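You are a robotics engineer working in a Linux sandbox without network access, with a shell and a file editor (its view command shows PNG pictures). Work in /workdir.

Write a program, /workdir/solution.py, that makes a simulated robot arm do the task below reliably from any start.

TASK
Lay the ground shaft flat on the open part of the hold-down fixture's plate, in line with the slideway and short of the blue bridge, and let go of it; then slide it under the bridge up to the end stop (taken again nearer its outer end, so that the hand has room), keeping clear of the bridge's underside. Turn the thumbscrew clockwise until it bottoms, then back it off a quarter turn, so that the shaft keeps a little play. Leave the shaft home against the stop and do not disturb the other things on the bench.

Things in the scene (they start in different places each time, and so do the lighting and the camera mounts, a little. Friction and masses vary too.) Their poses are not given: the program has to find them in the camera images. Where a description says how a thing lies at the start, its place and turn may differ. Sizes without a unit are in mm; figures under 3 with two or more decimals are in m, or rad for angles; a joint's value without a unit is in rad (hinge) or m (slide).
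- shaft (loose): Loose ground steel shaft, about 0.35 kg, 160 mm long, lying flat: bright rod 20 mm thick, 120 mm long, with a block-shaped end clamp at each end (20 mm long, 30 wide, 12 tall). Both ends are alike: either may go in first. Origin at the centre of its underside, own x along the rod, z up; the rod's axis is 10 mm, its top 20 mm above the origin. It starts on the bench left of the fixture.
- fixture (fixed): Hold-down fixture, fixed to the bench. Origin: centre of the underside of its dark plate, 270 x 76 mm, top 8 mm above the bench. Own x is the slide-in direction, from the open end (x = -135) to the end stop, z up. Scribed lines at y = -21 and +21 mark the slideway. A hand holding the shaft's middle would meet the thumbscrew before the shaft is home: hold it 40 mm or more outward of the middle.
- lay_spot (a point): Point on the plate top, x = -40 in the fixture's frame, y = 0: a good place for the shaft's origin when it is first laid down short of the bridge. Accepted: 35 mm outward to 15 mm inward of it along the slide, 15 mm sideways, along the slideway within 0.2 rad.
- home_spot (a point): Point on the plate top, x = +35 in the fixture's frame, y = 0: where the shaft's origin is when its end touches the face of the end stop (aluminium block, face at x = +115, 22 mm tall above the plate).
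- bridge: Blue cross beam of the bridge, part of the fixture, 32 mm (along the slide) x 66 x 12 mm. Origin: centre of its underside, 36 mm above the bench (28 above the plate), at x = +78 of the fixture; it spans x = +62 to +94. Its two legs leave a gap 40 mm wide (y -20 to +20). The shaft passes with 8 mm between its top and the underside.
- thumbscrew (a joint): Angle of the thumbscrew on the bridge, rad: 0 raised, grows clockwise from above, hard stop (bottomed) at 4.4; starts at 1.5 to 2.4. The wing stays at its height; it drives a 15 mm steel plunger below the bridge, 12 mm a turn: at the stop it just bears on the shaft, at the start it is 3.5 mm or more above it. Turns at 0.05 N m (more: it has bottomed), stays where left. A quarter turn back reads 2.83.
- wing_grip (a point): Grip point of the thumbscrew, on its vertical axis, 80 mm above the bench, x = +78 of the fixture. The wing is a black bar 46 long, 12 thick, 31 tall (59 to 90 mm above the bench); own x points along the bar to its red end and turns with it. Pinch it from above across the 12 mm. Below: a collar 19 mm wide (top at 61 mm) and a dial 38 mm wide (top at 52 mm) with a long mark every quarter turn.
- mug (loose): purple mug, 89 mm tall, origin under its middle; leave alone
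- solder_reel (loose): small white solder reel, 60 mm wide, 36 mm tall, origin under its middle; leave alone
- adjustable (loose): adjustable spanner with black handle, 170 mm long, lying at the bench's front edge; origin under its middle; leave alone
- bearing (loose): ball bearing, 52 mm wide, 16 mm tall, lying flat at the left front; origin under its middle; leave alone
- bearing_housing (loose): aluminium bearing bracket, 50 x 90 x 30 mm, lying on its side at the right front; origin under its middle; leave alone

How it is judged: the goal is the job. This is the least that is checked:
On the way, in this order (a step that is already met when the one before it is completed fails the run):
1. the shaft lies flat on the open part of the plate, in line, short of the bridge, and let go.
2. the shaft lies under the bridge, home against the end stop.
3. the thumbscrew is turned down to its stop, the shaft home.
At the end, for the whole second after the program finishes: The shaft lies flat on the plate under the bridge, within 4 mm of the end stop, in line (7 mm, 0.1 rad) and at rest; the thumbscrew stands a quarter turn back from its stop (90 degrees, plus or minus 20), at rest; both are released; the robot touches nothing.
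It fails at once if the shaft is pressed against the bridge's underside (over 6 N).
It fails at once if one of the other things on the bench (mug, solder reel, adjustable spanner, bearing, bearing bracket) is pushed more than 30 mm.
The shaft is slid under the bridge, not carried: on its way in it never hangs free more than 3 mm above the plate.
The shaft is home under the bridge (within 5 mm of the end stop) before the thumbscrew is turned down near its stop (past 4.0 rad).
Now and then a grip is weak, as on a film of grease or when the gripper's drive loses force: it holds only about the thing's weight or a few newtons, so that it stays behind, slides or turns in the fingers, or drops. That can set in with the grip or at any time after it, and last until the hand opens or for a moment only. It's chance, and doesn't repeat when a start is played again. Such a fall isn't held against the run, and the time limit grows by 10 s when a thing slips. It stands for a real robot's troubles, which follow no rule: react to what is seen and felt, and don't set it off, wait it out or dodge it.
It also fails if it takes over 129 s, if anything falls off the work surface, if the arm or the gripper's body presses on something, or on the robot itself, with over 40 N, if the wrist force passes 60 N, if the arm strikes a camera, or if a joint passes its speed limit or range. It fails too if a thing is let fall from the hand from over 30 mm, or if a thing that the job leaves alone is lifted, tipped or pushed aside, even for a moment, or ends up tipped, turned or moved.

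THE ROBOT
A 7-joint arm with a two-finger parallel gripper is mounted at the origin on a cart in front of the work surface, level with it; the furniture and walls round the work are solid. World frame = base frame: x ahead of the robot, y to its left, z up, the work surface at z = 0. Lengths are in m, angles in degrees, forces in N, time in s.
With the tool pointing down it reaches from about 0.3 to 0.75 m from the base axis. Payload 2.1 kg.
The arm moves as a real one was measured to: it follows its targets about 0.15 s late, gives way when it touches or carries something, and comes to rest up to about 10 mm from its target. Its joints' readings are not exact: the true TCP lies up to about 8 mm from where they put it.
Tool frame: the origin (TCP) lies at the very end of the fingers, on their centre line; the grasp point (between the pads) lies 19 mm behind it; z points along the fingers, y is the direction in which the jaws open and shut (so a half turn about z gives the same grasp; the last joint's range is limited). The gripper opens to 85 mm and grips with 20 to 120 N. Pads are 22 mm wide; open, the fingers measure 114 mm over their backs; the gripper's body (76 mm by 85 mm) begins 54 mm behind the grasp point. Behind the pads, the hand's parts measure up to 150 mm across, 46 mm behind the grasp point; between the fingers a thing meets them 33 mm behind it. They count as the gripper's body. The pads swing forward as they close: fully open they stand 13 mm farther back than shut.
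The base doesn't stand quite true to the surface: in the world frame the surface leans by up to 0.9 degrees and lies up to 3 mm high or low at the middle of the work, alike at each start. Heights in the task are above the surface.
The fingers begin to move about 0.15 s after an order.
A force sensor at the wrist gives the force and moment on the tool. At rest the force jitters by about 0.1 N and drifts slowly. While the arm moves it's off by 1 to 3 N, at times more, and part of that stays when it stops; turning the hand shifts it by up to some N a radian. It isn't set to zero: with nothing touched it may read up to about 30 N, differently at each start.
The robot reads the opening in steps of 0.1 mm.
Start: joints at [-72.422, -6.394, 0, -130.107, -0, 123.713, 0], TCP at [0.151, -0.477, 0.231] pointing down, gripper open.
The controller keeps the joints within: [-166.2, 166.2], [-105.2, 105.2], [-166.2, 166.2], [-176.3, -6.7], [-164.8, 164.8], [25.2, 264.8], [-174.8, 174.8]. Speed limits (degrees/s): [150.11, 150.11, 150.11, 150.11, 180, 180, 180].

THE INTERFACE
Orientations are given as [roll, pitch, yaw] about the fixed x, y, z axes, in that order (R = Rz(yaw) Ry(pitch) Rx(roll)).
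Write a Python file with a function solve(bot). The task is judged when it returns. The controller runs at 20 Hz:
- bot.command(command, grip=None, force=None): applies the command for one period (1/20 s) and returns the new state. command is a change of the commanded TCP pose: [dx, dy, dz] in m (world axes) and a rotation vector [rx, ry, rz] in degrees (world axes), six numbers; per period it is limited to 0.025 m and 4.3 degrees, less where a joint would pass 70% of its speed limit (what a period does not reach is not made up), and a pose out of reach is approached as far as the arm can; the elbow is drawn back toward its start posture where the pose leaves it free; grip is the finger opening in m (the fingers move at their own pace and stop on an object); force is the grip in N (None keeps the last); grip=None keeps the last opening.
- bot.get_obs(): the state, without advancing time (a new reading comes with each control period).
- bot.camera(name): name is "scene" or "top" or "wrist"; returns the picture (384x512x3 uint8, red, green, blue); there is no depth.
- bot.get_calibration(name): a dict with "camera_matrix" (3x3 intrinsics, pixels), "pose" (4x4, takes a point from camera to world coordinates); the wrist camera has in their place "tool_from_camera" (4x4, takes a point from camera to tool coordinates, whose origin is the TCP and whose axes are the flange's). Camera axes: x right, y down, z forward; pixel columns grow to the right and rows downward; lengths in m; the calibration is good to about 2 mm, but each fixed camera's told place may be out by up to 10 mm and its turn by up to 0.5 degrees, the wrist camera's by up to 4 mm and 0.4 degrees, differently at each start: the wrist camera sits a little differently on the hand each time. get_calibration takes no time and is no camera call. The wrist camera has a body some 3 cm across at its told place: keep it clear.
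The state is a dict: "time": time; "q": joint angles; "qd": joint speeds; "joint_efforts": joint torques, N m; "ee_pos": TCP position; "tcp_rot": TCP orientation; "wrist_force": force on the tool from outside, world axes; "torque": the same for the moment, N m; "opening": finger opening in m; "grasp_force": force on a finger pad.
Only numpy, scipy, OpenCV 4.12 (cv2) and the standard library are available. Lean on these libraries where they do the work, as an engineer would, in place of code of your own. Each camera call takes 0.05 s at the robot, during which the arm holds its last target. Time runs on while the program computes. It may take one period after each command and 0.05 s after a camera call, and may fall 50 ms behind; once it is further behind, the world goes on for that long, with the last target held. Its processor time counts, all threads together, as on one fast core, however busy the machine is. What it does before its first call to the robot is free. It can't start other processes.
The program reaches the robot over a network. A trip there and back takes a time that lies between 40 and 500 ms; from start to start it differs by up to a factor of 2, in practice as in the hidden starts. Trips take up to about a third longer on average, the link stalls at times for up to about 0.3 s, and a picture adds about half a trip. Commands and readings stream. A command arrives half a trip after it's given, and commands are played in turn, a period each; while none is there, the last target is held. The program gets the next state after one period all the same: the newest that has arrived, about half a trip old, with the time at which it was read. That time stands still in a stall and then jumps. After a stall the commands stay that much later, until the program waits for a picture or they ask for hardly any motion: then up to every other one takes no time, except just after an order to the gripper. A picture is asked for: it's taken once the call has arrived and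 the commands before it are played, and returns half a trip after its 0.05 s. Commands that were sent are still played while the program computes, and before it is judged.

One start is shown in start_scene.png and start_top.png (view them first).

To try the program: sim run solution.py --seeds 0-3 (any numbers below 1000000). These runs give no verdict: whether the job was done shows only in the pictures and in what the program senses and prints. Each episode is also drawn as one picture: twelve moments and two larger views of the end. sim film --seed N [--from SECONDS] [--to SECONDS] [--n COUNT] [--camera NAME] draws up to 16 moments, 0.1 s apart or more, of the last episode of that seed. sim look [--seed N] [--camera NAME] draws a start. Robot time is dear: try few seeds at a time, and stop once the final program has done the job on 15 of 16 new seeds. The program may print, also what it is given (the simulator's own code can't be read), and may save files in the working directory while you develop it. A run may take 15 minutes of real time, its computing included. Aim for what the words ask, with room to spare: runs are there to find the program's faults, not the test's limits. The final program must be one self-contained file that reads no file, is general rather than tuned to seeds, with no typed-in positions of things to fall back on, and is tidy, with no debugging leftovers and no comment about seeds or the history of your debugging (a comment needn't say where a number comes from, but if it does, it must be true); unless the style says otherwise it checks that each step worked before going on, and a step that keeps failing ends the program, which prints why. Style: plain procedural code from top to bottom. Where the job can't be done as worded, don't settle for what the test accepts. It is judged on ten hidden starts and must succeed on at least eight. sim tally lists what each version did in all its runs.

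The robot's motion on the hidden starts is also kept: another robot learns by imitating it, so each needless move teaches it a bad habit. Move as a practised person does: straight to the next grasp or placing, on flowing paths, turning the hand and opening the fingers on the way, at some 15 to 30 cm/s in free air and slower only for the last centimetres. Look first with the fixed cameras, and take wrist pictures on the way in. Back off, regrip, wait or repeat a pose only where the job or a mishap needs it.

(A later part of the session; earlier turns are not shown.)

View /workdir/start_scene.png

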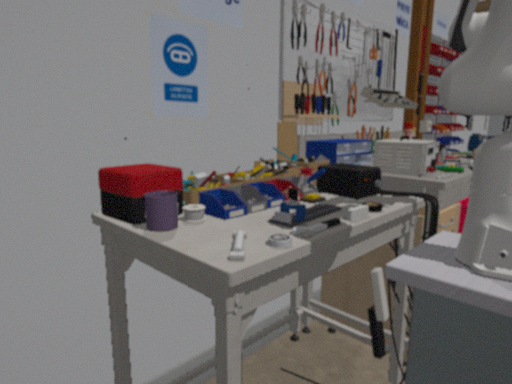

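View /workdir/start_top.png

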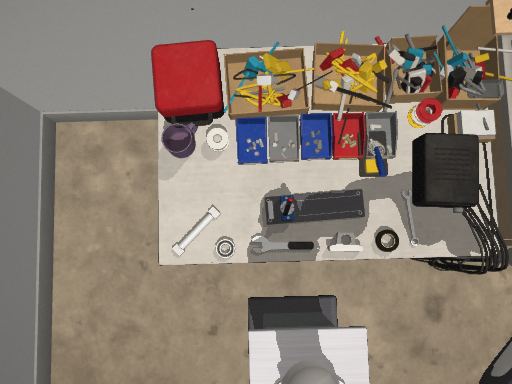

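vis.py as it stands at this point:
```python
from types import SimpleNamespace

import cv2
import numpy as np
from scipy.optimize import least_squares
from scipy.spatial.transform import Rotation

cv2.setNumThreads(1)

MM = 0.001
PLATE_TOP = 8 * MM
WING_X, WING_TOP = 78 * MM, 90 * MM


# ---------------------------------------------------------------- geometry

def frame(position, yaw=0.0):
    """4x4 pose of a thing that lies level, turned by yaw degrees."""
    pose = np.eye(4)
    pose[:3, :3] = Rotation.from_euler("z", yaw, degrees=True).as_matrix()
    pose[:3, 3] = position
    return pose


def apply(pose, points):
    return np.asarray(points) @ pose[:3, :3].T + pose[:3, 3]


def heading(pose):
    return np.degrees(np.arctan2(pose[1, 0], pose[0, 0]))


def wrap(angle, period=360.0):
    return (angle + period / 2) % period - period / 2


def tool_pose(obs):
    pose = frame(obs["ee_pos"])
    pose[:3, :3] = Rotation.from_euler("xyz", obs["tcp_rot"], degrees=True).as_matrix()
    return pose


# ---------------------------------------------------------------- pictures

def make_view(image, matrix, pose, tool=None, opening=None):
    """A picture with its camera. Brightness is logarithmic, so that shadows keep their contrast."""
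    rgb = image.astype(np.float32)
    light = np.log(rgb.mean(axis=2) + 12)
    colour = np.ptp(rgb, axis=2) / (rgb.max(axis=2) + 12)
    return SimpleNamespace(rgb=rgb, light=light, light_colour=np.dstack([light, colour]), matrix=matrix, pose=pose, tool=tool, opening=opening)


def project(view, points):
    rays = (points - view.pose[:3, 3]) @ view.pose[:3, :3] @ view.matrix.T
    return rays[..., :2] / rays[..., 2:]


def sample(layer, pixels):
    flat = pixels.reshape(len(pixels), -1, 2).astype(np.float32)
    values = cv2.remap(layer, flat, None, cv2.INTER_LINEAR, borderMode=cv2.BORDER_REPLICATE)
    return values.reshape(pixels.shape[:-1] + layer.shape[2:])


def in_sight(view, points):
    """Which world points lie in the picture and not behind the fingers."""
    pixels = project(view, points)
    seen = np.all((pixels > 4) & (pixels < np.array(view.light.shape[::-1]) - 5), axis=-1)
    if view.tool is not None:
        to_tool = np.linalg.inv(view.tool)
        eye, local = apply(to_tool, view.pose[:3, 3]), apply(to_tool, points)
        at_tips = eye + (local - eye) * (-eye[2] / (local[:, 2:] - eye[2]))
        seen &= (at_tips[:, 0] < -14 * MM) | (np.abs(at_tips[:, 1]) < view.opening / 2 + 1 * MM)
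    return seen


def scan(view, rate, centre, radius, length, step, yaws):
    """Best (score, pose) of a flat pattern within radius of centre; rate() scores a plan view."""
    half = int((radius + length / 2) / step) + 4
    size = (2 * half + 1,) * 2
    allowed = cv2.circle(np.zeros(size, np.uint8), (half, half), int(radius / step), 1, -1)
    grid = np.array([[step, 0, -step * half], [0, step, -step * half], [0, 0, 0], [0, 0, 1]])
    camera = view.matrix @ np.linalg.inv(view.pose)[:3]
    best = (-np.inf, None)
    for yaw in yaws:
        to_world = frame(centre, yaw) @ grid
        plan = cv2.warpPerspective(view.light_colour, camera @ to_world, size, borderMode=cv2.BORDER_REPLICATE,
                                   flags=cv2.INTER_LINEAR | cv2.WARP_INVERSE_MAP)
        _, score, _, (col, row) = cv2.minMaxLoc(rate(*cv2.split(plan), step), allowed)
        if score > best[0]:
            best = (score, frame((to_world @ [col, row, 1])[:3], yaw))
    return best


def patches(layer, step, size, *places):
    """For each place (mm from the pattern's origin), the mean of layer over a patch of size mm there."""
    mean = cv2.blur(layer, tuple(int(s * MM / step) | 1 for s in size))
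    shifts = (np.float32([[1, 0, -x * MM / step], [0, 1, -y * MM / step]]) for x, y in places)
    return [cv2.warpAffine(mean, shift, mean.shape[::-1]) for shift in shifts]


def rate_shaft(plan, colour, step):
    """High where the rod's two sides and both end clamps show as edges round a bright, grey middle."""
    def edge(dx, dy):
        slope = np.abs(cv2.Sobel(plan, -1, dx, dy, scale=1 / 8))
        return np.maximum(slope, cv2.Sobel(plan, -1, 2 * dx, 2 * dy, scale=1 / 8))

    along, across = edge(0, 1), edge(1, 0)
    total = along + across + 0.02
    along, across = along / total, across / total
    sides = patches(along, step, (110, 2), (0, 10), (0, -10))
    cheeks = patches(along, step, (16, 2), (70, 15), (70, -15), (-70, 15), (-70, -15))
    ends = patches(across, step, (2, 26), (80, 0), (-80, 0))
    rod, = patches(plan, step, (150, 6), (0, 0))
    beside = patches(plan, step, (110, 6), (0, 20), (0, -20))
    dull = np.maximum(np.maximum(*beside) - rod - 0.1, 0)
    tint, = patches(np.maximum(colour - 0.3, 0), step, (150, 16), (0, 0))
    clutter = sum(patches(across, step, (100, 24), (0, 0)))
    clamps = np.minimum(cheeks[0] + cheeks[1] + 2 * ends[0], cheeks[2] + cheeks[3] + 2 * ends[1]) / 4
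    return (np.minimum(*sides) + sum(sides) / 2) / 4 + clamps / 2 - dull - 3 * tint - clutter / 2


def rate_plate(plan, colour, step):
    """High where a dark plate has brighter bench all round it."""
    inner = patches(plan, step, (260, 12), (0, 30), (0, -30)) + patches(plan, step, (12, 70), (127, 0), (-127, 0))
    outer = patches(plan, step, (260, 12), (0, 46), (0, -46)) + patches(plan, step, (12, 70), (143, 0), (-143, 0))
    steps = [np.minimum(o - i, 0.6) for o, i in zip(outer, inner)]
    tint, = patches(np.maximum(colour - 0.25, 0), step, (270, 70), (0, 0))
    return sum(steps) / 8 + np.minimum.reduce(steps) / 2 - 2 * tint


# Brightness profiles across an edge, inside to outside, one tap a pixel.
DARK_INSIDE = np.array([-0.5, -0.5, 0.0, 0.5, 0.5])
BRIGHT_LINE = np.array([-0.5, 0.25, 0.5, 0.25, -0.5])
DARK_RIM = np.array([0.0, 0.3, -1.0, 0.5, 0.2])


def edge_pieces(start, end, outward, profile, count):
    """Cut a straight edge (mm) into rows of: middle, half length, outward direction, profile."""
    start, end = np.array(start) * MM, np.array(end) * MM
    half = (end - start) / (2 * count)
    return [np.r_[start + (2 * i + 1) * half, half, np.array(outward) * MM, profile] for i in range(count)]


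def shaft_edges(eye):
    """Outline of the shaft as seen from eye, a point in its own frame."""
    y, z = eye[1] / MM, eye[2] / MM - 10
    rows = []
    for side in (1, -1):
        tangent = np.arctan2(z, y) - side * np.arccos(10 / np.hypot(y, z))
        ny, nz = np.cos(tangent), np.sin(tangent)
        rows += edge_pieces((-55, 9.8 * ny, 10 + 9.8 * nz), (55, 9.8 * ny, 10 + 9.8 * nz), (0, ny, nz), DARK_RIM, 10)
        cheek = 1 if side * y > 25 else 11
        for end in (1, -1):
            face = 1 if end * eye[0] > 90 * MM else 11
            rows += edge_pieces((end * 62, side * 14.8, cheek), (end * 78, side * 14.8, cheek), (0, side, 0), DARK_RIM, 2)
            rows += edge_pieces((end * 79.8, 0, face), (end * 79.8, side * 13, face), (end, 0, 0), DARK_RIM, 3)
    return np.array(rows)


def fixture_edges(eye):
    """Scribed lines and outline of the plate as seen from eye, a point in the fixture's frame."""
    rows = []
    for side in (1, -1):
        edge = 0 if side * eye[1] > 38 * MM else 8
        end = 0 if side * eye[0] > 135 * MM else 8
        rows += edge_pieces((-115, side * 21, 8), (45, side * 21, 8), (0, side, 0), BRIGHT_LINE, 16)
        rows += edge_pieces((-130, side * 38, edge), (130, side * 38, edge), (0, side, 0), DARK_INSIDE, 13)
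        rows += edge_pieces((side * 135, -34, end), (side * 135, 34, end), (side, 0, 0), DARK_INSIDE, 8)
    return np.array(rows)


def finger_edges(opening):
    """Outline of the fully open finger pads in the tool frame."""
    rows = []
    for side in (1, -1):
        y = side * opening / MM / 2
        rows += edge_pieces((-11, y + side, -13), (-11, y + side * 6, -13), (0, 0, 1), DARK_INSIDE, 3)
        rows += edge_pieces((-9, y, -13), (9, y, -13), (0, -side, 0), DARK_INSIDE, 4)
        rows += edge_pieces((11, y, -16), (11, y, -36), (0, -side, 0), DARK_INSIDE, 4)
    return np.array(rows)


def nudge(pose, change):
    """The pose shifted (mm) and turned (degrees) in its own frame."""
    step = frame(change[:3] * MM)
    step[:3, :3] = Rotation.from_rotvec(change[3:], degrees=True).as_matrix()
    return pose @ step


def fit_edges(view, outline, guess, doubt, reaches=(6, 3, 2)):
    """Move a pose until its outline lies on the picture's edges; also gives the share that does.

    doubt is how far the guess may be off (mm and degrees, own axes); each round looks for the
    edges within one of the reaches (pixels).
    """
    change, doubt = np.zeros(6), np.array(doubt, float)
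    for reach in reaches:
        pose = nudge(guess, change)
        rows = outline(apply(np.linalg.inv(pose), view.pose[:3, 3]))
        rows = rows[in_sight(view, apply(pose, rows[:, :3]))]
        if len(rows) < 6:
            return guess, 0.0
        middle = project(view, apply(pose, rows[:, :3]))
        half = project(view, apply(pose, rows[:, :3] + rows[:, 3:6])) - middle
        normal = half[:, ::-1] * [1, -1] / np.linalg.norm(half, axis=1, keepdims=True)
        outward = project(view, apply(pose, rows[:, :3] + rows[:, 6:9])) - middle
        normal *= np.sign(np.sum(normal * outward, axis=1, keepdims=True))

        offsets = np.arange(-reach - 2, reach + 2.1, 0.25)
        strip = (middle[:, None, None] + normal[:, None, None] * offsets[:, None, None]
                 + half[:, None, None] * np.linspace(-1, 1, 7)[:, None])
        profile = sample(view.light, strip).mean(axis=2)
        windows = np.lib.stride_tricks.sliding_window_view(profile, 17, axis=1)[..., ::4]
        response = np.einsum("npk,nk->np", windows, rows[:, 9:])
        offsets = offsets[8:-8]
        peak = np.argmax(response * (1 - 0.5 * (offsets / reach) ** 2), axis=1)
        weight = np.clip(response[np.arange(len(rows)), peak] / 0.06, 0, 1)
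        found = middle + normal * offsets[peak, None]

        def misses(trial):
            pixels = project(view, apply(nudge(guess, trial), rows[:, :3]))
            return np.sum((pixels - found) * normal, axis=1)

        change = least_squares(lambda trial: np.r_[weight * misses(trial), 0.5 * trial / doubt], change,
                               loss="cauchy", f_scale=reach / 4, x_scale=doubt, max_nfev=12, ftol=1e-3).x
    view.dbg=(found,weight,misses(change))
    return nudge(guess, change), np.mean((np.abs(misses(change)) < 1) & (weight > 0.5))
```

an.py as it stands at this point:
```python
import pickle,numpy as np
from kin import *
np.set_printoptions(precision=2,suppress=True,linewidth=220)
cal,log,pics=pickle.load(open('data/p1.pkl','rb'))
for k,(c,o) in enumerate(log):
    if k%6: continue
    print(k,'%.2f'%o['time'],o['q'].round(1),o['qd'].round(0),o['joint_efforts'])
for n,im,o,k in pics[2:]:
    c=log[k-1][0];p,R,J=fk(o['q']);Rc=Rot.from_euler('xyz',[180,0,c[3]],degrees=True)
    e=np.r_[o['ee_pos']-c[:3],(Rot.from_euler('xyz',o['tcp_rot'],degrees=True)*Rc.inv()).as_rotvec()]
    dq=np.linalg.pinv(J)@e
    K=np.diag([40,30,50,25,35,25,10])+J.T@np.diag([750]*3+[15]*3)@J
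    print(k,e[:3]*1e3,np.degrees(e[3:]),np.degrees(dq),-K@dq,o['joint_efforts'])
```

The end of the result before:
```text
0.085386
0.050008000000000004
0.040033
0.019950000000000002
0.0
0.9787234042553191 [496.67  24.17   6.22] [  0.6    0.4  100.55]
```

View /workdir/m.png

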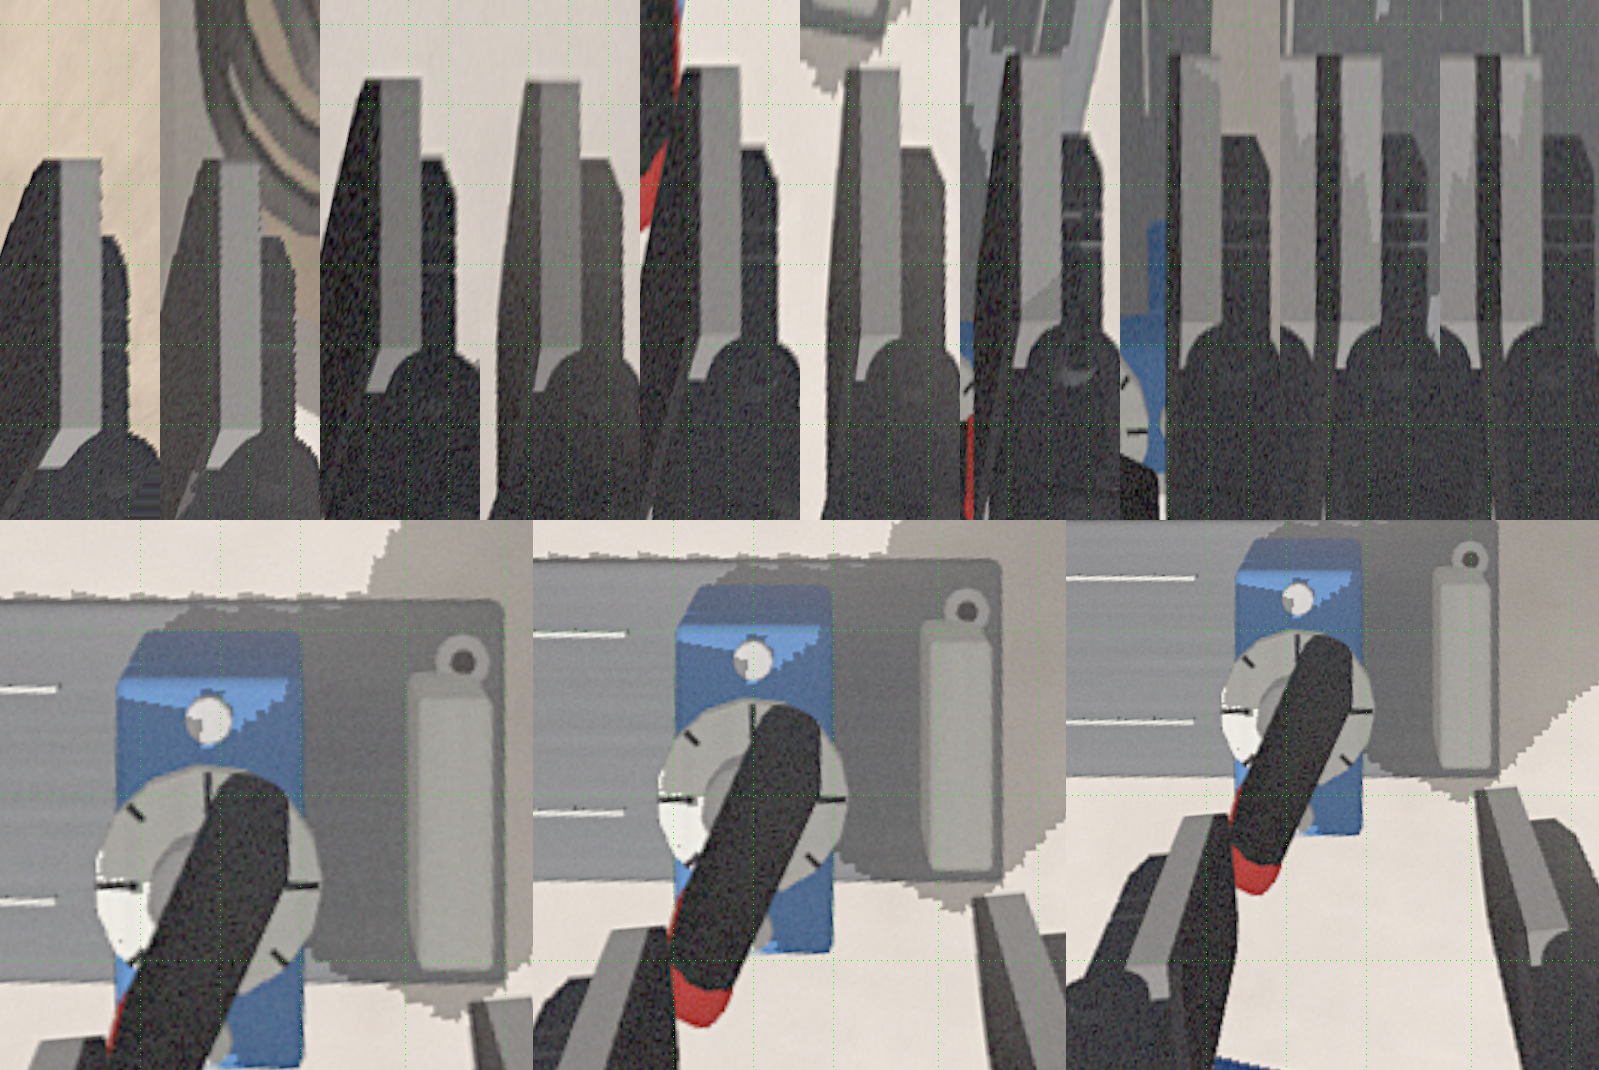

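```bash
cd /workdir; cat > solution.py <<'E'
"""Lay the shaft on the fixture, slide it home under the bridge and set the thumbscrew.

The top camera finds the things roughly; wrist pictures taken on the way in place them exactly.
Hand poses are rows of six: x, y, z in m, then tilt about world x, tilt about world y and yaw in degrees.
"""
from functools import partial
from types import SimpleNamespace

import cv2
import numpy as np
from scipy.ndimage import maximum_filter1d
from scipy.optimize import least_squares
from scipy.spatial.transform import Rotation

cv2.setNumThreads(1)

MM = 0.001
PERIOD = 0.05
TRIES = 4

# The job; places are in the fixture's frame.
PLATE_TOP = 8 * MM
LAY_X, HOME_X, WING_X = -42 * MM, 35 * MM, 78 * MM
ROD, WING = 20 * MM, 12 * MM
SHAFT_WEIGHT = 3.4
STOP_ANGLE = np.degrees(4.4)
SET_ANGLE = STOP_ANGLE - 90

# The hand.
WIDE_OPEN, AJAR = 85 * MM, 46 * MM
TIP_HEIGHT = 3.5 * MM       # fingertips above the shaft's underside when it is held
SLIDE_HOLD = -45 * MM       # where the shaft is held for the slide, from its middle
WING_HOLD = 68 * MM         # fingertips above the bench on the wing, clear of the collar
TRAVEL_HEIGHT = 118 * MM    # clears the mug and the wing, with the shaft in the hand too
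FAST, NEAR, TURN_RATE = 0.28, 0.14, 75.0
WRIST_RANGE = 171.0

# The arm: link offset, link length and twist (quarter turns) of each joint, then joint 7 to TCP.
LINKS = [(0, 0.333, 0), (0, 0, -1), (0, 0.316, 1), (0.0825, 0, 1), (-0.0825, 0.384, -1), (0, 0, 1), (0.088, 0, 1)]
HAND_LENGTH = 0.2804
ELBOW_PULL = 0.04           # share of joint 3's angle that the controller draws back each period
STICTION = np.array([0.2, 0.25, 0.2, 0.3, 1.2, 1.3, 0.6])   # degrees by which friction keeps each joint short
STIFFNESS = np.array([5.0, 4.5, 5.0, 3.5, 0.7, 0.7, 0.6])   # N m a degree


class Failure(Exception):
    """The job cannot go on."""


# ---------------------------------------------------------------- geometry

def frame(position, yaw=0.0):
    """4x4 pose of a thing that lies level, turned by yaw degrees."""
    c, s = np.cos(np.radians(yaw)), np.sin(np.radians(yaw))
    x, y, z = position
    return np.array([[c, -s, 0, x], [s, c, 0, y], [0, 0, 1, z], [0, 0, 0, 1]])


def apply(pose, points):
    return np.asarray(points) @ pose[:3, :3].T + pose[:3, 3]


def relative(base, pose):
    return np.linalg.inv(base) @ pose


def heading(pose):
    return np.degrees(np.arctan2(pose[1, 0], pose[0, 0]))


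def wrap(angle, period=360.0):
    return (angle + period / 2) % period - period / 2


def nudge(pose, change):
    """The pose shifted (mm) and turned (degrees) in its own frame."""
    step = frame(change[:3] * MM)
    step[:3, :3] = Rotation.from_rotvec(change[3:], degrees=True).as_matrix()
    return pose @ step


def difference(goal, pose):
    """Shift (m) and rotation vector (degrees), in world axes, that take pose to goal."""
    turn = Rotation.from_matrix(goal[:3, :3] @ pose[:3, :3].T)
    return np.r_[goal[:3, 3] - pose[:3, 3], turn.as_rotvec(degrees=True)]


def displace(pose, change):
    """The pose after a change as difference() gives it."""
    moved = frame(pose[:3, 3] + change[:3])
    moved[:3, :3] = Rotation.from_rotvec(change[3:], degrees=True).as_matrix() @ pose[:3, :3]
    return moved


def hand_matrix(hand):
    return displace(frame(hand[:3], hand[5]) @ np.diag([1, -1, -1, 1]), np.r_[0, 0, 0, hand[3:5], 0])


def hand_at(thing, point, yaw):
    """Upright hand pose with the TCP at a point given in the frame of a thing."""
    return np.r_[apply(thing, point), 0, 0, yaw]


def raised(hand, height):
    return hand + [0, 0, height, 0, 0, 0]


def at_height(hand, z):
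    return raised(hand, z - hand[2])


def turned(hand, angle):
    return hand + [0, 0, 0, 0, 0, angle]


def tool_pose(obs):
    pose = frame(obs["ee_pos"])
    pose[:3, :3] = Rotation.from_euler("xyz", obs["tcp_rot"], degrees=True).as_matrix()
    return pose


def kinematics(q):
    """TCP pose and its Jacobian (m and degrees per degree) for joint angles q."""
    pose, axes, origins = np.eye(4), [], []
    for (offset, length, twist), angle in zip(LINKS, q):
        c, s = 1 - abs(twist), twist
        pose = pose @ [[1, 0, 0, offset], [0, c, -s, 0], [0, s, c, 0], [0, 0, 0, 1]] @ frame((0, 0, length), angle)
        axes.append(pose[:3, 2])
        origins.append(pose[:3, 3])
    pose = pose @ frame((0, 0, HAND_LENGTH))
    return pose, np.hstack([np.radians(np.cross(axes, pose[:3, 3] - origins)), axes]).T


# ---------------------------------------------------------------- pictures

def make_view(image, matrix, pose, tool=None, opening=None):
    """A picture with its camera. Brightness is logarithmic, so that shadows keep their contrast."""
    rgb = image.astype(np.float32)
    red, green, blue = cv2.split(rgb)
    light = np.log((red + green + blue) / 3 + 12)
    most, least = cv2.max(red, cv2.max(green, blue)), cv2.min(red, cv2.min(green, blue))
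    return SimpleNamespace(rgb=rgb, light=light, light_colour=cv2.merge([light, (most - least) / (most + 12)]),
                           matrix=matrix, pose=pose, tool=tool, opening=opening)


def project(view, points):
    rays = (points - view.pose[:3, 3]) @ view.pose[:3, :3] @ view.matrix.T
    return rays[..., :2] / rays[..., 2:]


def sample(layer, pixels):
    flat = pixels.reshape(len(pixels), -1, 2).astype(np.float32)
    values = cv2.remap(layer, flat, None, cv2.INTER_LINEAR, borderMode=cv2.BORDER_REPLICATE)
    return values.reshape(pixels.shape[:-1] + layer.shape[2:])


def in_sight(view, points):
    """Which world points lie in the picture and not behind the fingers."""
    pixels = project(view, points)
    seen = np.all((pixels > 4) & (pixels < np.array(view.light.shape[::-1]) - 5), axis=-1)
    if view.tool is not None:
        to_tool = np.linalg.inv(view.tool)
        eye, local = apply(to_tool, view.pose[:3, 3]), apply(to_tool, points)
        at_tips = eye + (local - eye) * (-eye[2] / (local[:, 2:] - eye[2]))
        seen &= (at_tips[:, 0] < -12 * MM) | (np.abs(at_tips[:, 1]) < view.opening / 2 + 2 * MM)
    return seen


def scan(view, rate, centre, radius, length, step, yaws):
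    """Pose of the best match of a flat pattern within radius of centre; rate() scores a plan view."""
    half = int((radius + length / 2) / step) + 4
    size = (2 * half + 1,) * 2
    allowed = cv2.circle(np.zeros(size, np.uint8), (half, half), int(radius / step), 1, -1)
    grid = np.array([[step, 0, -step * half], [0, step, -step * half], [0, 0, 0], [0, 0, 1]])
    camera = view.matrix @ np.linalg.inv(view.pose)[:3]
    matches = []
    for yaw in yaws:
        to_world = frame(centre, yaw) @ grid
        plan = cv2.warpPerspective(view.light_colour, camera @ to_world, size, borderMode=cv2.BORDER_REPLICATE,
                                   flags=cv2.INTER_LINEAR | cv2.WARP_INVERSE_MAP)
        _, score, _, (col, row) = cv2.minMaxLoc(rate(*cv2.split(plan), step), allowed)
        matches.append((frame((to_world @ [col, row, 1])[:3], yaw), score))
    return best(matches)[0]


def best(matches):
    return max(matches, key=lambda match: match[1])


def patches(layer, step, size, *places):
    """For each place (mm from the pattern's origin), the mean of layer over a patch of size mm there."""
    mean = cv2.blur(layer, tuple(int(s * MM / step) | 1 for s in size))
    shifts = (np.float32([[1, 0, -x * MM / step], [0, 1, -y * MM / step]]) for x, y in places)
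    return [cv2.warpAffine(mean, shift, mean.shape[::-1]) for shift in shifts]


def rate_shaft(light, colour, step):
    """High where the rod's two sides and both end clamps show as edges round a bright, grey middle."""
    def edge(dx, dy):
        slope = np.abs(cv2.Sobel(light, -1, dx, dy, scale=1 / 8))
        return np.maximum(slope, cv2.Sobel(light, -1, 2 * dx, 2 * dy, scale=1 / 8))

    along, across = edge(0, 1), edge(1, 0)
    total = along + across + 0.02
    along, across = along / total, across / total
    sides = patches(along, step, (110, 2), (0, 10), (0, -10))
    cheeks = patches(along, step, (16, 2), (70, 15), (70, -15), (-70, 15), (-70, -15))
    ends = patches(across, step, (2, 26), (80, 0), (-80, 0))
    clamps = np.minimum(cheeks[0] + cheeks[1] + 2 * ends[0], cheeks[2] + cheeks[3] + 2 * ends[1]) / 4
    rod, = patches(light, step, (150, 6), (0, 0))
    dull = np.maximum(np.maximum(*patches(light, step, (110, 6), (0, 20), (0, -20))) - rod - 0.1, 0)
    tint, = patches(np.maximum(colour - 0.3, 0), step, (150, 16), (0, 0))
    clutter, = patches(across, step, (100, 24), (0, 0))
    return (np.minimum(*sides) + sum(sides) / 2) / 4 + clamps / 2 - dull - 3 * tint - clutter / 2


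def rate_plate(light, colour, step):
    """High where a dark, grey plate has brighter bench all round it."""
    inner = patches(light, step, (260, 12), (0, 30), (0, -30)) + patches(light, step, (12, 70), (127, 0), (-127, 0))
    outer = patches(light, step, (260, 12), (0, 46), (0, -46)) + patches(light, step, (12, 70), (143, 0), (-143, 0))
    rises = [np.minimum(o - i, 0.6) for o, i in zip(outer, inner)]
    tint, = patches(np.maximum(colour - 0.25, 0), step, (270, 70), (0, 0))
    return sum(rises) / 8 + np.minimum.reduce(rises) / 2 - 2 * tint


# Brightness profiles across an edge, inside to outside, one tap a pixel.
DARK_INSIDE = np.array([-0.5, -0.5, 0.0, 0.5, 0.5])
BRIGHT_INSIDE = -DARK_INSIDE
BRIGHT_LINE = np.array([-0.5, 0.25, 0.5, 0.25, -0.5])
DARK_RIM = np.array([0.0, 0.3, -1.0, 0.5, 0.2])


def pieces(start, end, outward, profile, count):
    """Cut a straight edge (mm) into rows of: middle, half length, outward direction, profile."""
    start, end = np.array(start) * MM, np.array(end) * MM
    half = (end - start) / (2 * count)
    return [np.r_[start + (2 * i + 1) * half, half, np.array(outward) * MM, profile] for i in range(count)]


def shaft_outline(profile, eye):
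    """Outlines are as seen from eye, a point (mm) in the thing's own frame."""
    rows = []
    for side in (1, -1):
        tangent = np.arctan2(eye[2] - 10, eye[1]) - side * np.arccos(10 / np.hypot(eye[1], eye[2] - 10))
        ny, nz = np.cos(tangent), np.sin(tangent)
        rows += pieces((-55, 9.8 * ny, 10 + 9.8 * nz), (55, 9.8 * ny, 10 + 9.8 * nz), (0, ny, nz), profile, 10)
        cheek = 1 if side * eye[1] > 25 else 11
        for end in (1, -1):
            face = 1 if end * eye[0] > 90 else 11
            rows += pieces((end * 62, side * 14.8, cheek), (end * 78, side * 14.8, cheek), (0, side, 0), profile, 2)
            rows += pieces((end * 79.8, 0, face), (end * 79.8, side * 13, face), (end, 0, 0), profile, 3)
    return rows


def fixture_outline(eye):
    """Scribed lines, plate, end stop and dial."""
    rows = []
    for side in (1, -1):
        edge = 0 if side * eye[1] > 38 else 8
        end = 0 if side * eye[0] > 135 else 8
        face = 8 if eye[0] < 115 else 30
        rows += pieces((-115, side * 21, 8), (45, side * 21, 8), (0, side, 0), BRIGHT_LINE, 16)
        rows += pieces((-130, side * 38, edge), (130, side * 38, edge), (0, side, 0), DARK_INSIDE, 13)
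        rows += pieces((side * 135, -34, end), (side * 135, 34, end), (side, 0, 0), DARK_INSIDE, 8)
        rows += pieces((115, side * 17, face), (115, side * 24, face), (-1, 0, 0), BRIGHT_INSIDE, 2)
    for angle in np.radians(np.arange(11, 360, 22.5)):
        radial, tangent = np.array([np.cos(angle), np.sin(angle), 0]), np.array([-np.sin(angle), np.cos(angle), 0])
        rim = [78, 0, 51] + 19 * radial
        rows += pieces(rim - 2 * tangent, rim + 2 * tangent, radial, BRIGHT_INSIDE, 1)
    return rows


def wing_outline(eye):
    """The long sides of the black bar; the origin is on its axis at bench level."""
    rows = []
    for side in (1, -1):
        z = 60 if side * eye[1] > 6 else 88
        rows += pieces((-18, side * 6, z), (14, side * 6, z), (0, side, 0), DARK_INSIDE, 8)
    return rows


def finger_outline(opening, eye):
    """Edges of the wide open finger pads and of their grey backing, in the tool frame."""
    rows = []
    for side in (1, -1):
        face, backing, back = side * (opening / MM / 2 + np.array([0, 1.5, 6.5]))
        rows += pieces((-11.5, face, -13), (-11.5, back, -13), (0, 0, 1), DARK_INSIDE, 4)
        rows += pieces((-9, face, -13), (9, face, -13), (0, -side, 0), DARK_INSIDE, 3)
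        rows += pieces((12, face, -16), (12, face, -36), (0, -side, 0), DARK_INSIDE, 3)
        rows += pieces((-11.5, backing, -16), (-11.5, backing, -44), (0, side, 0), DARK_INSIDE, 4)
        rows += pieces((-11.5, back, -27), (-11.5, back, -44), (0, -side, 0), DARK_INSIDE, 3)
    return rows


def find_edges(view, pose, rows, reach):
    """For each piece of an outline: the edge point within reach pixels, its normal and its strength."""
    middle = project(view, apply(pose, rows[:, :3]))
    half = project(view, apply(pose, rows[:, :3] + rows[:, 3:6])) - middle
    outward = project(view, apply(pose, rows[:, :3] + rows[:, 6:9])) - middle
    normal = half[:, ::-1] * [1, -1] / np.linalg.norm(half, axis=1, keepdims=True)
    normal *= np.sign(np.sum(normal * outward, axis=1, keepdims=True))

    offsets = np.arange(-4 * reach - 8, 4 * reach + 9) / 4
    strips = (middle[:, None, None] + normal[:, None, None] * offsets[:, None, None]
              + half[:, None, None] * np.linspace(-1, 1, 7)[:, None])
    windows = np.lib.stride_tricks.sliding_window_view(sample(view.light, strips).mean(axis=2), 17, axis=1)
    response = np.einsum("npk,nk->np", windows[..., ::4], rows[:, 9:])
    offsets, index = offsets[8:-8], np.arange(len(rows))

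    # The pieces vote for a common shift; each then takes its strongest edge near that.
    spread = min(3, reach / 2)
    shifts = np.mgrid[-reach:reach + 1, -reach:reach + 1].reshape(2, -1).T
    votes = maximum_filter1d(np.clip(response, 0, 0.2), int(4 * spread) | 1, axis=1)
    bins = np.clip(np.rint(4 * (shifts @ normal.T + reach)).astype(int), 0, 8 * reach)
    shift = shifts[np.argmax(votes[index, bins].sum(axis=1) - 0.1 * np.sum(shifts ** 2, axis=1) / reach ** 2)]
    nearness = np.exp(-((offsets - (normal @ shift)[:, None]) / (2 * spread)) ** 2)
    peak = np.argmax(response * nearness, axis=1)
    return middle + normal * offsets[peak, None], normal, np.clip(response[index, peak] / 0.06, 0, 1)


def fit(view, outline, guess, doubt, reach):
    """Move a pose until its outline lies on the picture's edges; also gives how much of it does, 0 to 1.

    doubt is how far the guess may be off (mm and degrees, own axes), reach how far that is in pixels.
    """
    change, doubt = np.zeros(6), np.array(doubt, float)
    for pixels, slop in ((reach, 1.5), (4, 0.8), (2, 0.5)):
        pose = nudge(guess, change)
        rows = np.array(outline(relative(pose, view.pose)[:3, 3] / MM))
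        rows = rows[in_sight(view, apply(pose, rows[:, :3]))]
        if len(rows) < 8:
            return guess, 0.0
        found, normal, strength = find_edges(view, pose, rows, pixels)

        def misses(trial):
            return np.sum((project(view, apply(nudge(guess, trial), rows[:, :3])) - found) * normal, axis=1)

        change = least_squares(lambda trial: np.r_[strength * misses(trial), 0.5 * trial / doubt], change,
                               loss="soft_l1" if slop > 1 else "cauchy", f_scale=slop, max_nfev=20, ftol=1e-3).x
    hit = (np.abs(misses(change)) < 1.2) & (strength > 0.5)
    lengthwise = np.abs(rows[:, 3]) > np.abs(rows[:, 4])
    shares = [hit[group].mean() for group in (lengthwise, ~lengthwise) if group.any()]
    return nudge(guess, change), np.prod(shares) ** (1 / len(shares))


def wing_frame(fixture, angle):
    return fixture @ frame((WING_X, 0, 0), -angle)


def rate_wing(view, fixture, angle):
    """High where the wing's top would be black along the bar and red at its end."""
    top = np.array([[x, y, 89] for x in (-19, -13, -7, 7, 13, 19, 21) for y in (-3, 0, 3)]) * MM
    rgb = sample(view.rgb, project(view, apply(wing_frame(fixture, angle), top))) + 12
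    return np.mean(np.log(rgb[15:, 0] / rgb[15:, 1])) - np.mean(np.log(rgb[:15].max(axis=1)))


def rough_wing_angle(view, fixture):
    return best((angle, rate_wing(view, fixture, angle)) for angle in np.arange(0, 270, 3.0))[0]


# ---------------------------------------------------------------- motion

def take_over(bot):
    """The program's record of the arm: where it is meant to be and what has been sent to it."""
    obs = bot.get_obs()
    camera = bot.get_calibration("wrist")
    return SimpleNamespace(bot=bot, obs=obs, hand=np.r_[obs["ee_pos"], 0, 0, obs["tcp_rot"][2]],
                           sent=tool_pose(obs), q=np.array(obs["q"]), slack=np.zeros(7), rest=np.zeros(6),
                           load=0.0, borne=0.0, matrix=camera["camera_matrix"],
                           mount=camera["tool_from_camera"], mount_checked=False)


def allowance(arm, jacobian):
    """How far the command must lead the arm to overcome joint friction and the weight in the hand."""
    sag = np.degrees(jacobian[2]) * arm.borne / STIFFNESS
    return jacobian @ (STICTION * arm.slack + sag)


def step(arm, hand, grip=None, force=None):
    """One control period toward a hand pose."""
    goal = hand_matrix(hand)
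    pose, jacobian = kinematics(arm.q)
    inverse = np.linalg.pinv(jacobian)
    advance = inverse @ difference(goal, pose) - ELBOW_PULL * arm.q[2] * (np.eye(7) - inverse @ jacobian)[2]
    arm.q = arm.q + advance
    arm.slack = np.clip(arm.slack + np.clip(advance / 0.1, -0.3, 0.3), -1, 1)
    arm.borne += np.clip(arm.load - arm.borne, -0.4, 0.4)
    arm.rest *= 0.92
    command = difference(displace(goal, allowance(arm, jacobian) + arm.rest), arm.sent)
    command /= max(1, np.linalg.norm(command[:3]) / 0.024, np.linalg.norm(command[3:]) / 4.2)
    arm.sent, arm.hand = displace(arm.sent, command), hand
    arm.obs = arm.bot.command(command, grip, force)


def glide(arm, legs, grip=None, alarm=None):
    """Run smooth legs that overlap into one flowing move; False if alarm(obs) cut it short.

    A leg is (goal, pace, start): pace in m/s (turns keep in proportion), start as a share of the leg before.
    """
    rates = np.zeros((600, 6))
    last, begin, length, end = arm.hand, 0, 0, 0
    for goal, pace, start in legs:
        way = goal - last
        cruise = max(np.linalg.norm(way[:3]) / pace, np.linalg.norm(way[3:]) / (TURN_RATE * pace / FAST)) / PERIOD
        ramp = int(np.clip(cruise, 6, 13))
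        speed = np.convolve(np.ones(max(int(np.ceil(cruise)), ramp)), np.hanning(ramp + 2)[1:-1])
        begin, length = begin + int(start * length), len(speed)
        rates[begin:begin + length] += np.outer(speed / speed.sum(), way)
        last, end = goal, max(end, begin + length)
    for hand in arm.hand + np.cumsum(rates[:end], axis=0):
        step(arm, hand, grip)
        if alarm and alarm(arm.obs):
            return False
    return True


def hold(arm, seconds, until=None, grip=None, force=None):
    """Stay in place for some seconds; True as soon as until(obs) holds."""
    for _ in range(round(seconds / PERIOD)):
        step(arm, arm.hand, grip, force)
        if until and until(arm.obs):
            return True
    return False


def at_rest(obs):
    return np.abs(obs["qd"][[1, 3, 4, 5, 6]]).max() < 1.0 and abs(obs["qd"][0] + obs["qd"][2]) < 0.6


def pinch(arm, width, force):
    """Close the fingers; True if they stop on something of that width."""
    hold(arm, 2.0, lambda obs: obs["grasp_force"] > force / 2 or obs["opening"] < width / 2, 0.0, force)
    return abs(arm.obs["opening"] - width) < 3 * MM


def let_go(arm, opening):
    """Open the fingers and wait until they are clear."""
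    if not hold(arm, 2.5, lambda obs: obs["opening"] > opening - 12 * MM, opening):
        raise Failure("the fingers do not open")


def look(arm):
    """Wrist picture at rest. The next move starts from where the arm has really stopped."""
    hold(arm, 0.3)
    image = arm.bot.camera("wrist")
    obs = arm.obs = arm.bot.get_obs()
    tool = tool_pose(obs)
    yaw = arm.hand[5] + wrap(heading(tool) - arm.hand[5])
    arm.hand = np.r_[tool[:3, 3], difference(tool, hand_matrix(np.r_[0, 0, 0, 0, 0, yaw]))[3:5], yaw]
    arm.q, arm.slack = np.array(obs["q"]), np.zeros(7)
    jacobian = kinematics(arm.q)[1]
    lead = difference(arm.sent, tool)
    arm.slack = np.clip(np.linalg.pinv(jacobian * STICTION) @ (lead - allowance(arm, jacobian)), -1, 1)
    arm.rest = lead - allowance(arm, jacobian)

    if not arm.mount_checked and obs["opening"] > WIDE_OPEN - 1 * MM:
        fingers, quality = fit(make_view(image, arm.matrix, arm.mount), partial(finger_outline, obs["opening"]),
                               np.eye(4), (3, 3, 3, 0.01, 0.01, 0.3), 18)
        if quality > 0.5:
            arm.mount, arm.mount_checked = relative(fingers, arm.mount), True
    return make_view(image, arm.matrix, tool @ arm.mount, tool, obs["opening"])


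def wrist_angle(arm, hand):
    """Joint 7 at a hand pose, once the elbow has settled."""
    return np.degrees(np.arctan2(hand[1], hand[0])) - hand[5]


# ---------------------------------------------------------------- the job

def survey(bot):
    """Rough poses of fixture and shaft and the thumbscrew's angle, from the top camera."""
    camera = bot.get_calibration("top")
    view = make_view(bot.camera("top"), camera["camera_matrix"], camera["pose"])
    plate = scan(view, rate_plate, (0.52, 0, PLATE_TOP), 0.25, 0.3, 5 * MM, np.arange(0, 180, 3))
    fixture, quality = best(fit(view, fixture_outline, plate @ frame((0, 0, -PLATE_TOP), turn),
                                (10, 10, 0.5, 0.1, 0.1, 3), 5) for turn in (0, 180))
    if quality < 0.4:
        raise Failure("the top camera does not show the fixture")
    left = fixture[:3, 3] + (0, 0.3, ROD / 2)
    shaft = scan(view, rate_shaft, left, 0.22, 0.16, 2.5 * MM, np.arange(0, 180, 3)) @ frame((0, 0, -ROD / 2))
    return fixture, shaft, rough_wing_angle(view, fixture)


def shaft_in_view(view, centre, radius, yaws, step):
    """Pose of a shaft that lies on the bench or on the plate, or None."""
    rod = scan(view, rate_shaft, centre + (0, 0, ROD / 2), radius, 0.16, step, yaws)
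    shaft, quality = best(fit(view, partial(shaft_outline, profile), rod @ frame((0, 0, -ROD / 2)),
                              (3, 3, 8, 0.1, 1, 2), 6) for profile in (DARK_RIM, BRIGHT_INSIDE))
    return shaft if quality > 0.55 else None


def sight_shaft(arm, guess, fixture):
    """Come over the shaft with the jaws across it and see exactly where it lies; None if it is not there."""
    easy = heading(fixture) - 45
    above = hand_at(guess, (0, 0, 0), easy + wrap(heading(guess) - easy, 180))
    above = at_height(above, TRAVEL_HEIGHT)
    outward = arm.hand + [max(0.4 * (above[0] - arm.hand[0]), 0), 0, 0, 0, 0, 0]
    glide(arm, [(outward, FAST / 3, 0), (above, FAST, 0)], WIDE_OPEN)
    return shaft_in_view(look(arm), guess[:3, 3], 40 * MM, heading(guess) + np.arange(-6, 7, 2), 1 * MM)


def descend(arm, hand, grip=None, alarm=None):
    """Line up over a pose during the first part of the way down to it."""
    return glide(arm, [(at_height(hand, arm.hand[2]), NEAR, 0), (hand, NEAR, 0)], grip, alarm)


def along(thing, arm):
    """The hand's yaw nearest its present one that lies along a thing."""
    return arm.hand[5] + wrap(heading(thing) - arm.hand[5], 180)


def dropped(obs):
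    return obs["opening"] < ROD - 5 * MM


def pick_up(arm, shaft):
    descend(arm, hand_at(shaft, (0, 0, TIP_HEIGHT), along(shaft, arm)), AJAR)
    hold(arm, 0.1)
    return pinch(arm, ROD, 70)


def see_fixture(view, guess, doubt, reach):
    fixture, quality = fit(view, fixture_outline, guess, doubt, reach)
    if quality < 0.3:
        raise Failure("the wrist camera does not show the fixture where it should be")
    return fixture


def carry(arm, fixture):
    """Lift the shaft and bring it over the open part of the plate; False if it is lost on the way."""
    arm.load = SHAFT_WEIGHT
    over = hand_at(fixture, (LAY_X - 3 * MM, 0, TRAVEL_HEIGHT), heading(fixture))
    legs = [(at_height(arm.hand, over[2]), FAST, 0), (over, FAST, 0.6), (raised(over, -20 * MM), NEAR, 0.8)]
    return glide(arm, legs, alarm=dropped)


def lay_down(arm, view, fixture):
    """Lower the shaft onto the slideway until the plate bears it, and let go; False if it is lost."""
    held, quality = fit(view, partial(shaft_outline, BRIGHT_INSIDE),
                        view.tool @ np.diag([1, -1, -1, 1]) @ frame((0, 0, -TIP_HEIGHT)), (10, 1, 1, 0.1, 3, 0.5), 30)
    offset = relative(view.tool, held)[0, 3] if quality > 0.5 else 0.0
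    weighed = arm.obs["wrist_force"][2]
    if not descend(arm, hand_at(fixture, (LAY_X - offset, 0, PLATE_TOP + TIP_HEIGHT), heading(fixture)), alarm=dropped):
        return False
    arm.load = 0.0

    def borne(obs):
        return obs["wrist_force"][2] > weighed + 0.7 * SHAFT_WEIGHT

    if not hold(arm, 1.2, borne) and glide(arm, [(raised(arm.hand, -8 * MM), 0.008, 0)], alarm=borne):
        raise Failure("the shaft does not meet the plate")
    let_go(arm, AJAR)
    return True


def shaft_on_plate(view, fixture, places):
    """Pose of the shaft in the fixture's frame, sought round some places on the slideway, or None."""
    shaft, quality = best(fit(view, partial(shaft_outline, BRIGHT_INSIDE), fixture @ frame((x, 0, PLATE_TOP)),
                              (10, 5, 0.5, 0.1, 0.2, 3), 24) for x in places)
    return relative(fixture, shaft) if quality > 0.4 else None


def slide(arm, fixture, shaft):
    """Take the shaft near its outer end and slide it to the stop; True if it is felt to be there."""
    yaw = heading(fixture)
    start = hand_at(fixture, (shaft[0, 3] + SLIDE_HOLD, 0, PLATE_TOP + TIP_HEIGHT), yaw)
    descend(arm, start)
    hold(arm, 0.1)
    if not pinch(arm, ROD, 40):
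        let_go(arm, AJAR)
        return False
    free = arm.obs["wrist_force"]
    grasp = relative(fixture, tool_pose(arm.obs))[0, 3] - shaft[0, 3]

    def short(obs):
        return HOME_X + grasp - relative(fixture, tool_pose(obs))[0, 3]

    def jammed(obs):
        return np.linalg.norm(obs["wrist_force"] - free) > 15 or dropped(obs)

    def at(x):
        return hand_at(fixture, (x + grasp, 0, PLATE_TOP + TIP_HEIGHT - 1 * MM), yaw)

    if glide(arm, [(at(HOME_X - 8 * MM), 0.07, 0), (at(HOME_X + 7 * MM), 0.03, 0.7)], alarm=jammed):
        hold(arm, 1.5, lambda obs: short(obs) < 10 * MM and at_rest(obs))
    push = (free - arm.obs["wrist_force"]) @ fixture[:3, 0]
    home = abs(short(arm.obs)) < 3 * MM
    let_go(arm, AJAR)
    return home


def wing_grasp(arm, fixture, angle, angles_ahead):
    """Hand pose on the wing, the way round that lets joint 7 reach the angles ahead with least turning."""
    def wrist(hand):
        return np.array([wrist_angle(arm, turned(hand, angle - a)) for a in [angle, *angles_ahead]])

    hands = [hand_at(fixture, (WING_X, 0, WING_HOLD), heading(fixture) - angle + half) for half in (0, 180)]
    hand = min(hands, key=lambda h: 100 * max(np.abs(wrist(h)).max() - WRIST_RANGE, 0) + abs(h[5] - arm.hand[5]))
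    return hand


def see_wing(view, fixture):
    rough = rough_wing_angle(view, fixture)
    wing, quality = fit(view, wing_outline, wing_frame(fixture, rough), (0.1, 1.5, 0.1, 0.1, 0.1, 6), 6)
    if quality < 0.4:
        raise Failure("the wrist camera does not show the thumbscrew")
    return rough - heading(relative(wing_frame(fixture, rough), wing))


def solve(bot):
    arm = take_over(bot)
    fixture, guess, angle = survey(bot)
    shaft = sight_shaft(arm, guess, fixture)
    fixture[:3, 3] += shaft[:3, 3] - guess[:3, 3]
    print(pick_up(arm, shaft), carry(arm, fixture))
    view = look(arm)
    fixture = see_fixture(view, fixture, (10, 10, 5, 0.7, 0.7, 2), 30)
    print(lay_down(arm, view, fixture))
    glide(arm, [(hand_at(fixture, (LAY_X + SLIDE_HOLD, 0, PLATE_TOP + 16 * MM), heading(fixture)), NEAR, 0)])
    view = look(arm)
    fixture = see_fixture(view, fixture, (3, 3, 2, 0.3, 0.3, 1), 12)
    shaft = shaft_on_plate(view, fixture, [LAY_X])
    print(shaft[:3, 3], heading(shaft))
    print(slide(arm, fixture, shaft))
    hand = wing_grasp(arm, fixture, angle, [STOP_ANGLE + 5])
    over = raised(hand, TRAVEL_HEIGHT - WING_HOLD)
    glide(arm, [(at_height(arm.hand, over[2]), FAST, 0), (over, FAST, 0.55)])
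    view = look(arm)
    fixture = see_fixture(view, fixture, (3, 3, 2, 0.5, 0.5, 1), 12)
    shaft = shaft_on_plate(view, fixture, [HOME_X])
    print(shaft[:3, 3], heading(shaft), angle)
    angle = see_wing(view, fixture)
    hand = wing_grasp(arm, fixture, angle, [STOP_ANGLE + 5])
    descend(arm, hand)
    hold(arm, 0.1)
    print(angle, pinch(arm, WING, 60))
    stop = turned(hand, angle - STOP_ANGLE)
    free = arm.obs["torque"][2]
    hard = lambda obs: obs["torque"][2] - free > 0.3
    if glide(arm, [(turned(stop, 6), FAST, 0), (turned(stop, -3), FAST / 4, 0.8)], alarm=hard):
        print(hold(arm, 1.2, hard))
    glide(arm, [(turned(stop, 90), FAST, 0)])
    hold(arm, 0.2)
    let_go(arm, AJAR)
    glide(arm, [(raised(arm.hand, TRAVEL_HEIGHT - WING_HOLD), FAST, 0)])
    view = look(arm)
    fixture = see_fixture(view, fixture, (3, 3, 2, 0.5, 0.5, 1), 12)
    shaft = shaft_on_plate(view, fixture, [HOME_X])
    print(shaft[:3, 3], heading(shaft), see_wing(view, fixture))
E
cat > wrap.py <<'E'

# ======== development logging
import pickle,os,time as _t
np.set_printoptions(precision=4,suppress=True,linewidth=200)
LOG=[];FITS=[];IMS=[];EV=[]
_step,_fit,_solve,_mv=step,fit,solve,make_view
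def step(arm,hand,grip=None,force=None):
    _step(arm,hand,grip,force);LOG.append((arm.hand.copy(),arm.sent.copy(),arm.obs,arm.slack.copy(),arm.q.copy(),grip,arm.borne))
def make_view(image,*a):
    v=_mv(image,*a);v.idx=len(IMS);IMS.append((image,a,len(LOG)));return v
def fit(view,outline,guess,doubt,reach):
    P,q=_fit(view,outline,guess,doubt,reach)
    name=getattr(outline,'func',outline).__name__
    FITS.append((view.idx,name,getattr(outline,'args',()),guess.copy(),doubt,reach,P.copy(),q))
    return P,q
def solve(bot):
    try: _solve(bot)
    finally:
        tag='%d'%(abs(bot.get_calibration('top')['pose'][0,3])*1e7%1e5)
        print('tag',tag)
        pickle.dump((LOG,FITS,IMS),open('data/r%s.pkl'%tag,'wb'))
E
cat > rep.py <<'E'
import sys,pickle,numpy as np,cv2
import solution as S
from solution import *
np.set_printoptions(precision=1,suppress=True,linewidth=220)
def load(t): return pickle.load(open(f'data/r{t}.pkl','rb'))
def fits(t,draw=True):
    LOG,FITS,IMS=load(t);out={}
    for i,name,args,guess,doubt,reach,P,q in FITS:
        print(i,IMS[i][2],name[:7],'q=%.2f'%q,P[:3,3]*1e3,Rotation.from_matrix(P[:3,:3]).as_euler('xyz',degrees=True),'moved',relative(guess,P)[:3,3]*1e3)
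        v=make_view(IMS[i][0],*IMS[i][1]);k=IMS[i][2]
        if k==0: continue
        im=out.setdefault(k,cv2.resize((255*(IMS[i][0][...,::-1]/255.)**.7).astype('uint8'),None,fx=1.25,fy=1.25))
        rows=np.array(getattr(S,name)(*args,relative(P,v.pose)[:3,3]/MM));pts=apply(P,rows[:,:3]);pts=pts[in_sight(v,pts)]
        for p in project(v,pts): cv2.circle(im,tuple(np.rint((p+.5)*1.25-.5).astype(int)),1,{'s':(0,0,255),'f':(0,255,0),'w':(0,255,255)}[name[0]],-1)
    o=list(out.values())
    while len(o)%3:o.append(0*o[0])
    cv2.imwrite('m.png',np.vstack([np.hstack(o[i:i+3]) for i in range(0,len(o),3)]))
def trace(t,n=4,a=0,b=9999):
    LOG,FITS,IMS=load(t);ks=[i[2] for i in IMS]
    for k,(h,sent,o,sl,q,g,bo) in enumerate(LOG):
        if k in ks and a<=k<b: print('--- picture')
        if k%n or not a<=k<b: continue
        e=difference(tool_pose(o),hand_matrix(h));e[:3]*=1e3
        print(k,'%.2f'%o['time'],np.r_[h[:3]*1e3,h[5]],'err',e,'F',o['wrist_force']-LOG[0][2]['wrist_force'],'%.2f'%o['torque'][2],'op %.1f %.0f'%(o['opening']*1e3,o['grasp_force']),'q7 %.0f'%o['q'][6])
if __name__=='__main__':
    fits(sys.argv[1])
    if len(sys.argv)>2: trace(sys.argv[1],*map(int,sys.argv[2:]))
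E
cat > t4.py <<'E'
import pickle
from solution import *
cal,log,pics=pickle.load(open('data/p1.pkl','rb'))
np.set_printoptions(precision=2,suppress=True,linewidth=220)
K=cal['wrist']['camera_matrix'];M=cal['wrist']['tool_from_camera']
for i in (1,2):
    n,im,o,k=pics[i];P,q=fit(make_view(im,K,M),partial(finger_outline,o['opening']),np.eye(4),(3,3,3,.01,.01,.3),18);print(q,P[:3,3]*1e3,heading(P))
print(difference(kinematics(o['q'])[0],tool_pose(o))*1e3)
M=relative(P,M)
for i in (5,6,7,8):
    n,im,o,k=pics[i];T=tool_pose(o);v=make_view(im,K,T@M,T,o['opening'])
    G,q=fit(v,fixture_outline,frame((.49,.033,.002),101),(10,10,5,.7,.7,2),30);print(q,G[:3,3]*1e3,Rotation.from_matrix(G[:3,:3]).as_euler('xyz',degrees=True))
print(see_wing(v,G),rough_wing_angle(v,G))
class B:
    def get_calibration(s,n):return cal[n]
    def camera(s,n):return cv2.imread(f'pics/look_{s.i}.png')[...,::-1]
def f(i):
    b=B();b.i=i;F,S,a=survey(b);return heading(F),a
from multiprocessing import Pool
print(np.array(Pool(4).map(f,list(range(1,9))+list(range(11,123)))).T.round())
E
python3 t4.py
```

```text
0.6267831705280087 [ 1.4   2.19 -3.38] -1.5926391490099072
0.7237468644557459 [ 2.04  1.39 -3.17] 1.0410908505010246
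[-0. -0. -0. -0. -0.  0.]
0.7659416862050705 [494.2   38.57   3.9 ] [ -0.58  -0.52 101.89]
0.7071067811865476 [493.54  41.39   3.29] [  0.47  -0.07 101.87]
0.7662224051759048 [497.49  23.11   3.32] [ -0.09   0.12 101.96]
0.9354143466934853 [498.4   24.65   2.81] [ -0.29  -0.01 102.04]
114.40978105810713 111.0
[[101.  80.  82.  80.  82.  85.  95.  98.  95.  81.  76.  79.  84.  99.  78.  85.  87.  79.  79.  91.  77.  92.  77.  84.  75.  94.  97.  81.  83.  90.  88.  85.  83.  85.  79.  87.  93.  92.  85.  76.  97.  86.  99.
   83.  97.  89.  81.  95.  90. 100.  81.  77.  99.  91.  83.  96.  85.  99. 102. 101.  95.  83.  89.  84.  83.  92.  86.  91.  90. 100.  91.  78. 101.  93.  93.  94.  85.  97.  76.  92.  92. 101.  98.  97.  88.  84.
   88.  93.  77.  85.  83.  86.  88.  85.  85.  87. 101.  85. 100.  77.  90.  85.  98.  80.  91.  87.  96.  84.  82.  83.  94.  95.  90.  93.  97.  99.  84.  81.  81.  93.]
 [120. 102. 120. 129. 123. 120.  99.  93.  87. 111. 132. 132. 132. 108. 105.  90. 123. 111. 102. 126. 132.  90. 120. 126. 132. 114. 120. 120.  93. 111. 135. 129.  96. 135.  90.  99.  99. 105. 135. 111. 105. 117. 111.
   93. 108. 114. 105. 129. 114. 108. 111.  99. 132. 132.  90. 117.  99. 126. 111. 105. 102. 129. 111.  93.  96. 108.  90. 117.  99. 132. 117. 123. 129. 135. 132.  99. 108. 117.  93. 123.  99. 138.  96. 102.  96. 108.
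  126.  99. 105. 111. 111. 117. 123. 126. 132. 132. 105. 102. 114. 123. 138. 135. 123. 117. 117. 102.  90. 108.  81. 102.  99. 126.  93. 132.  96. 105.  93. 111. 117. 138.]]
```

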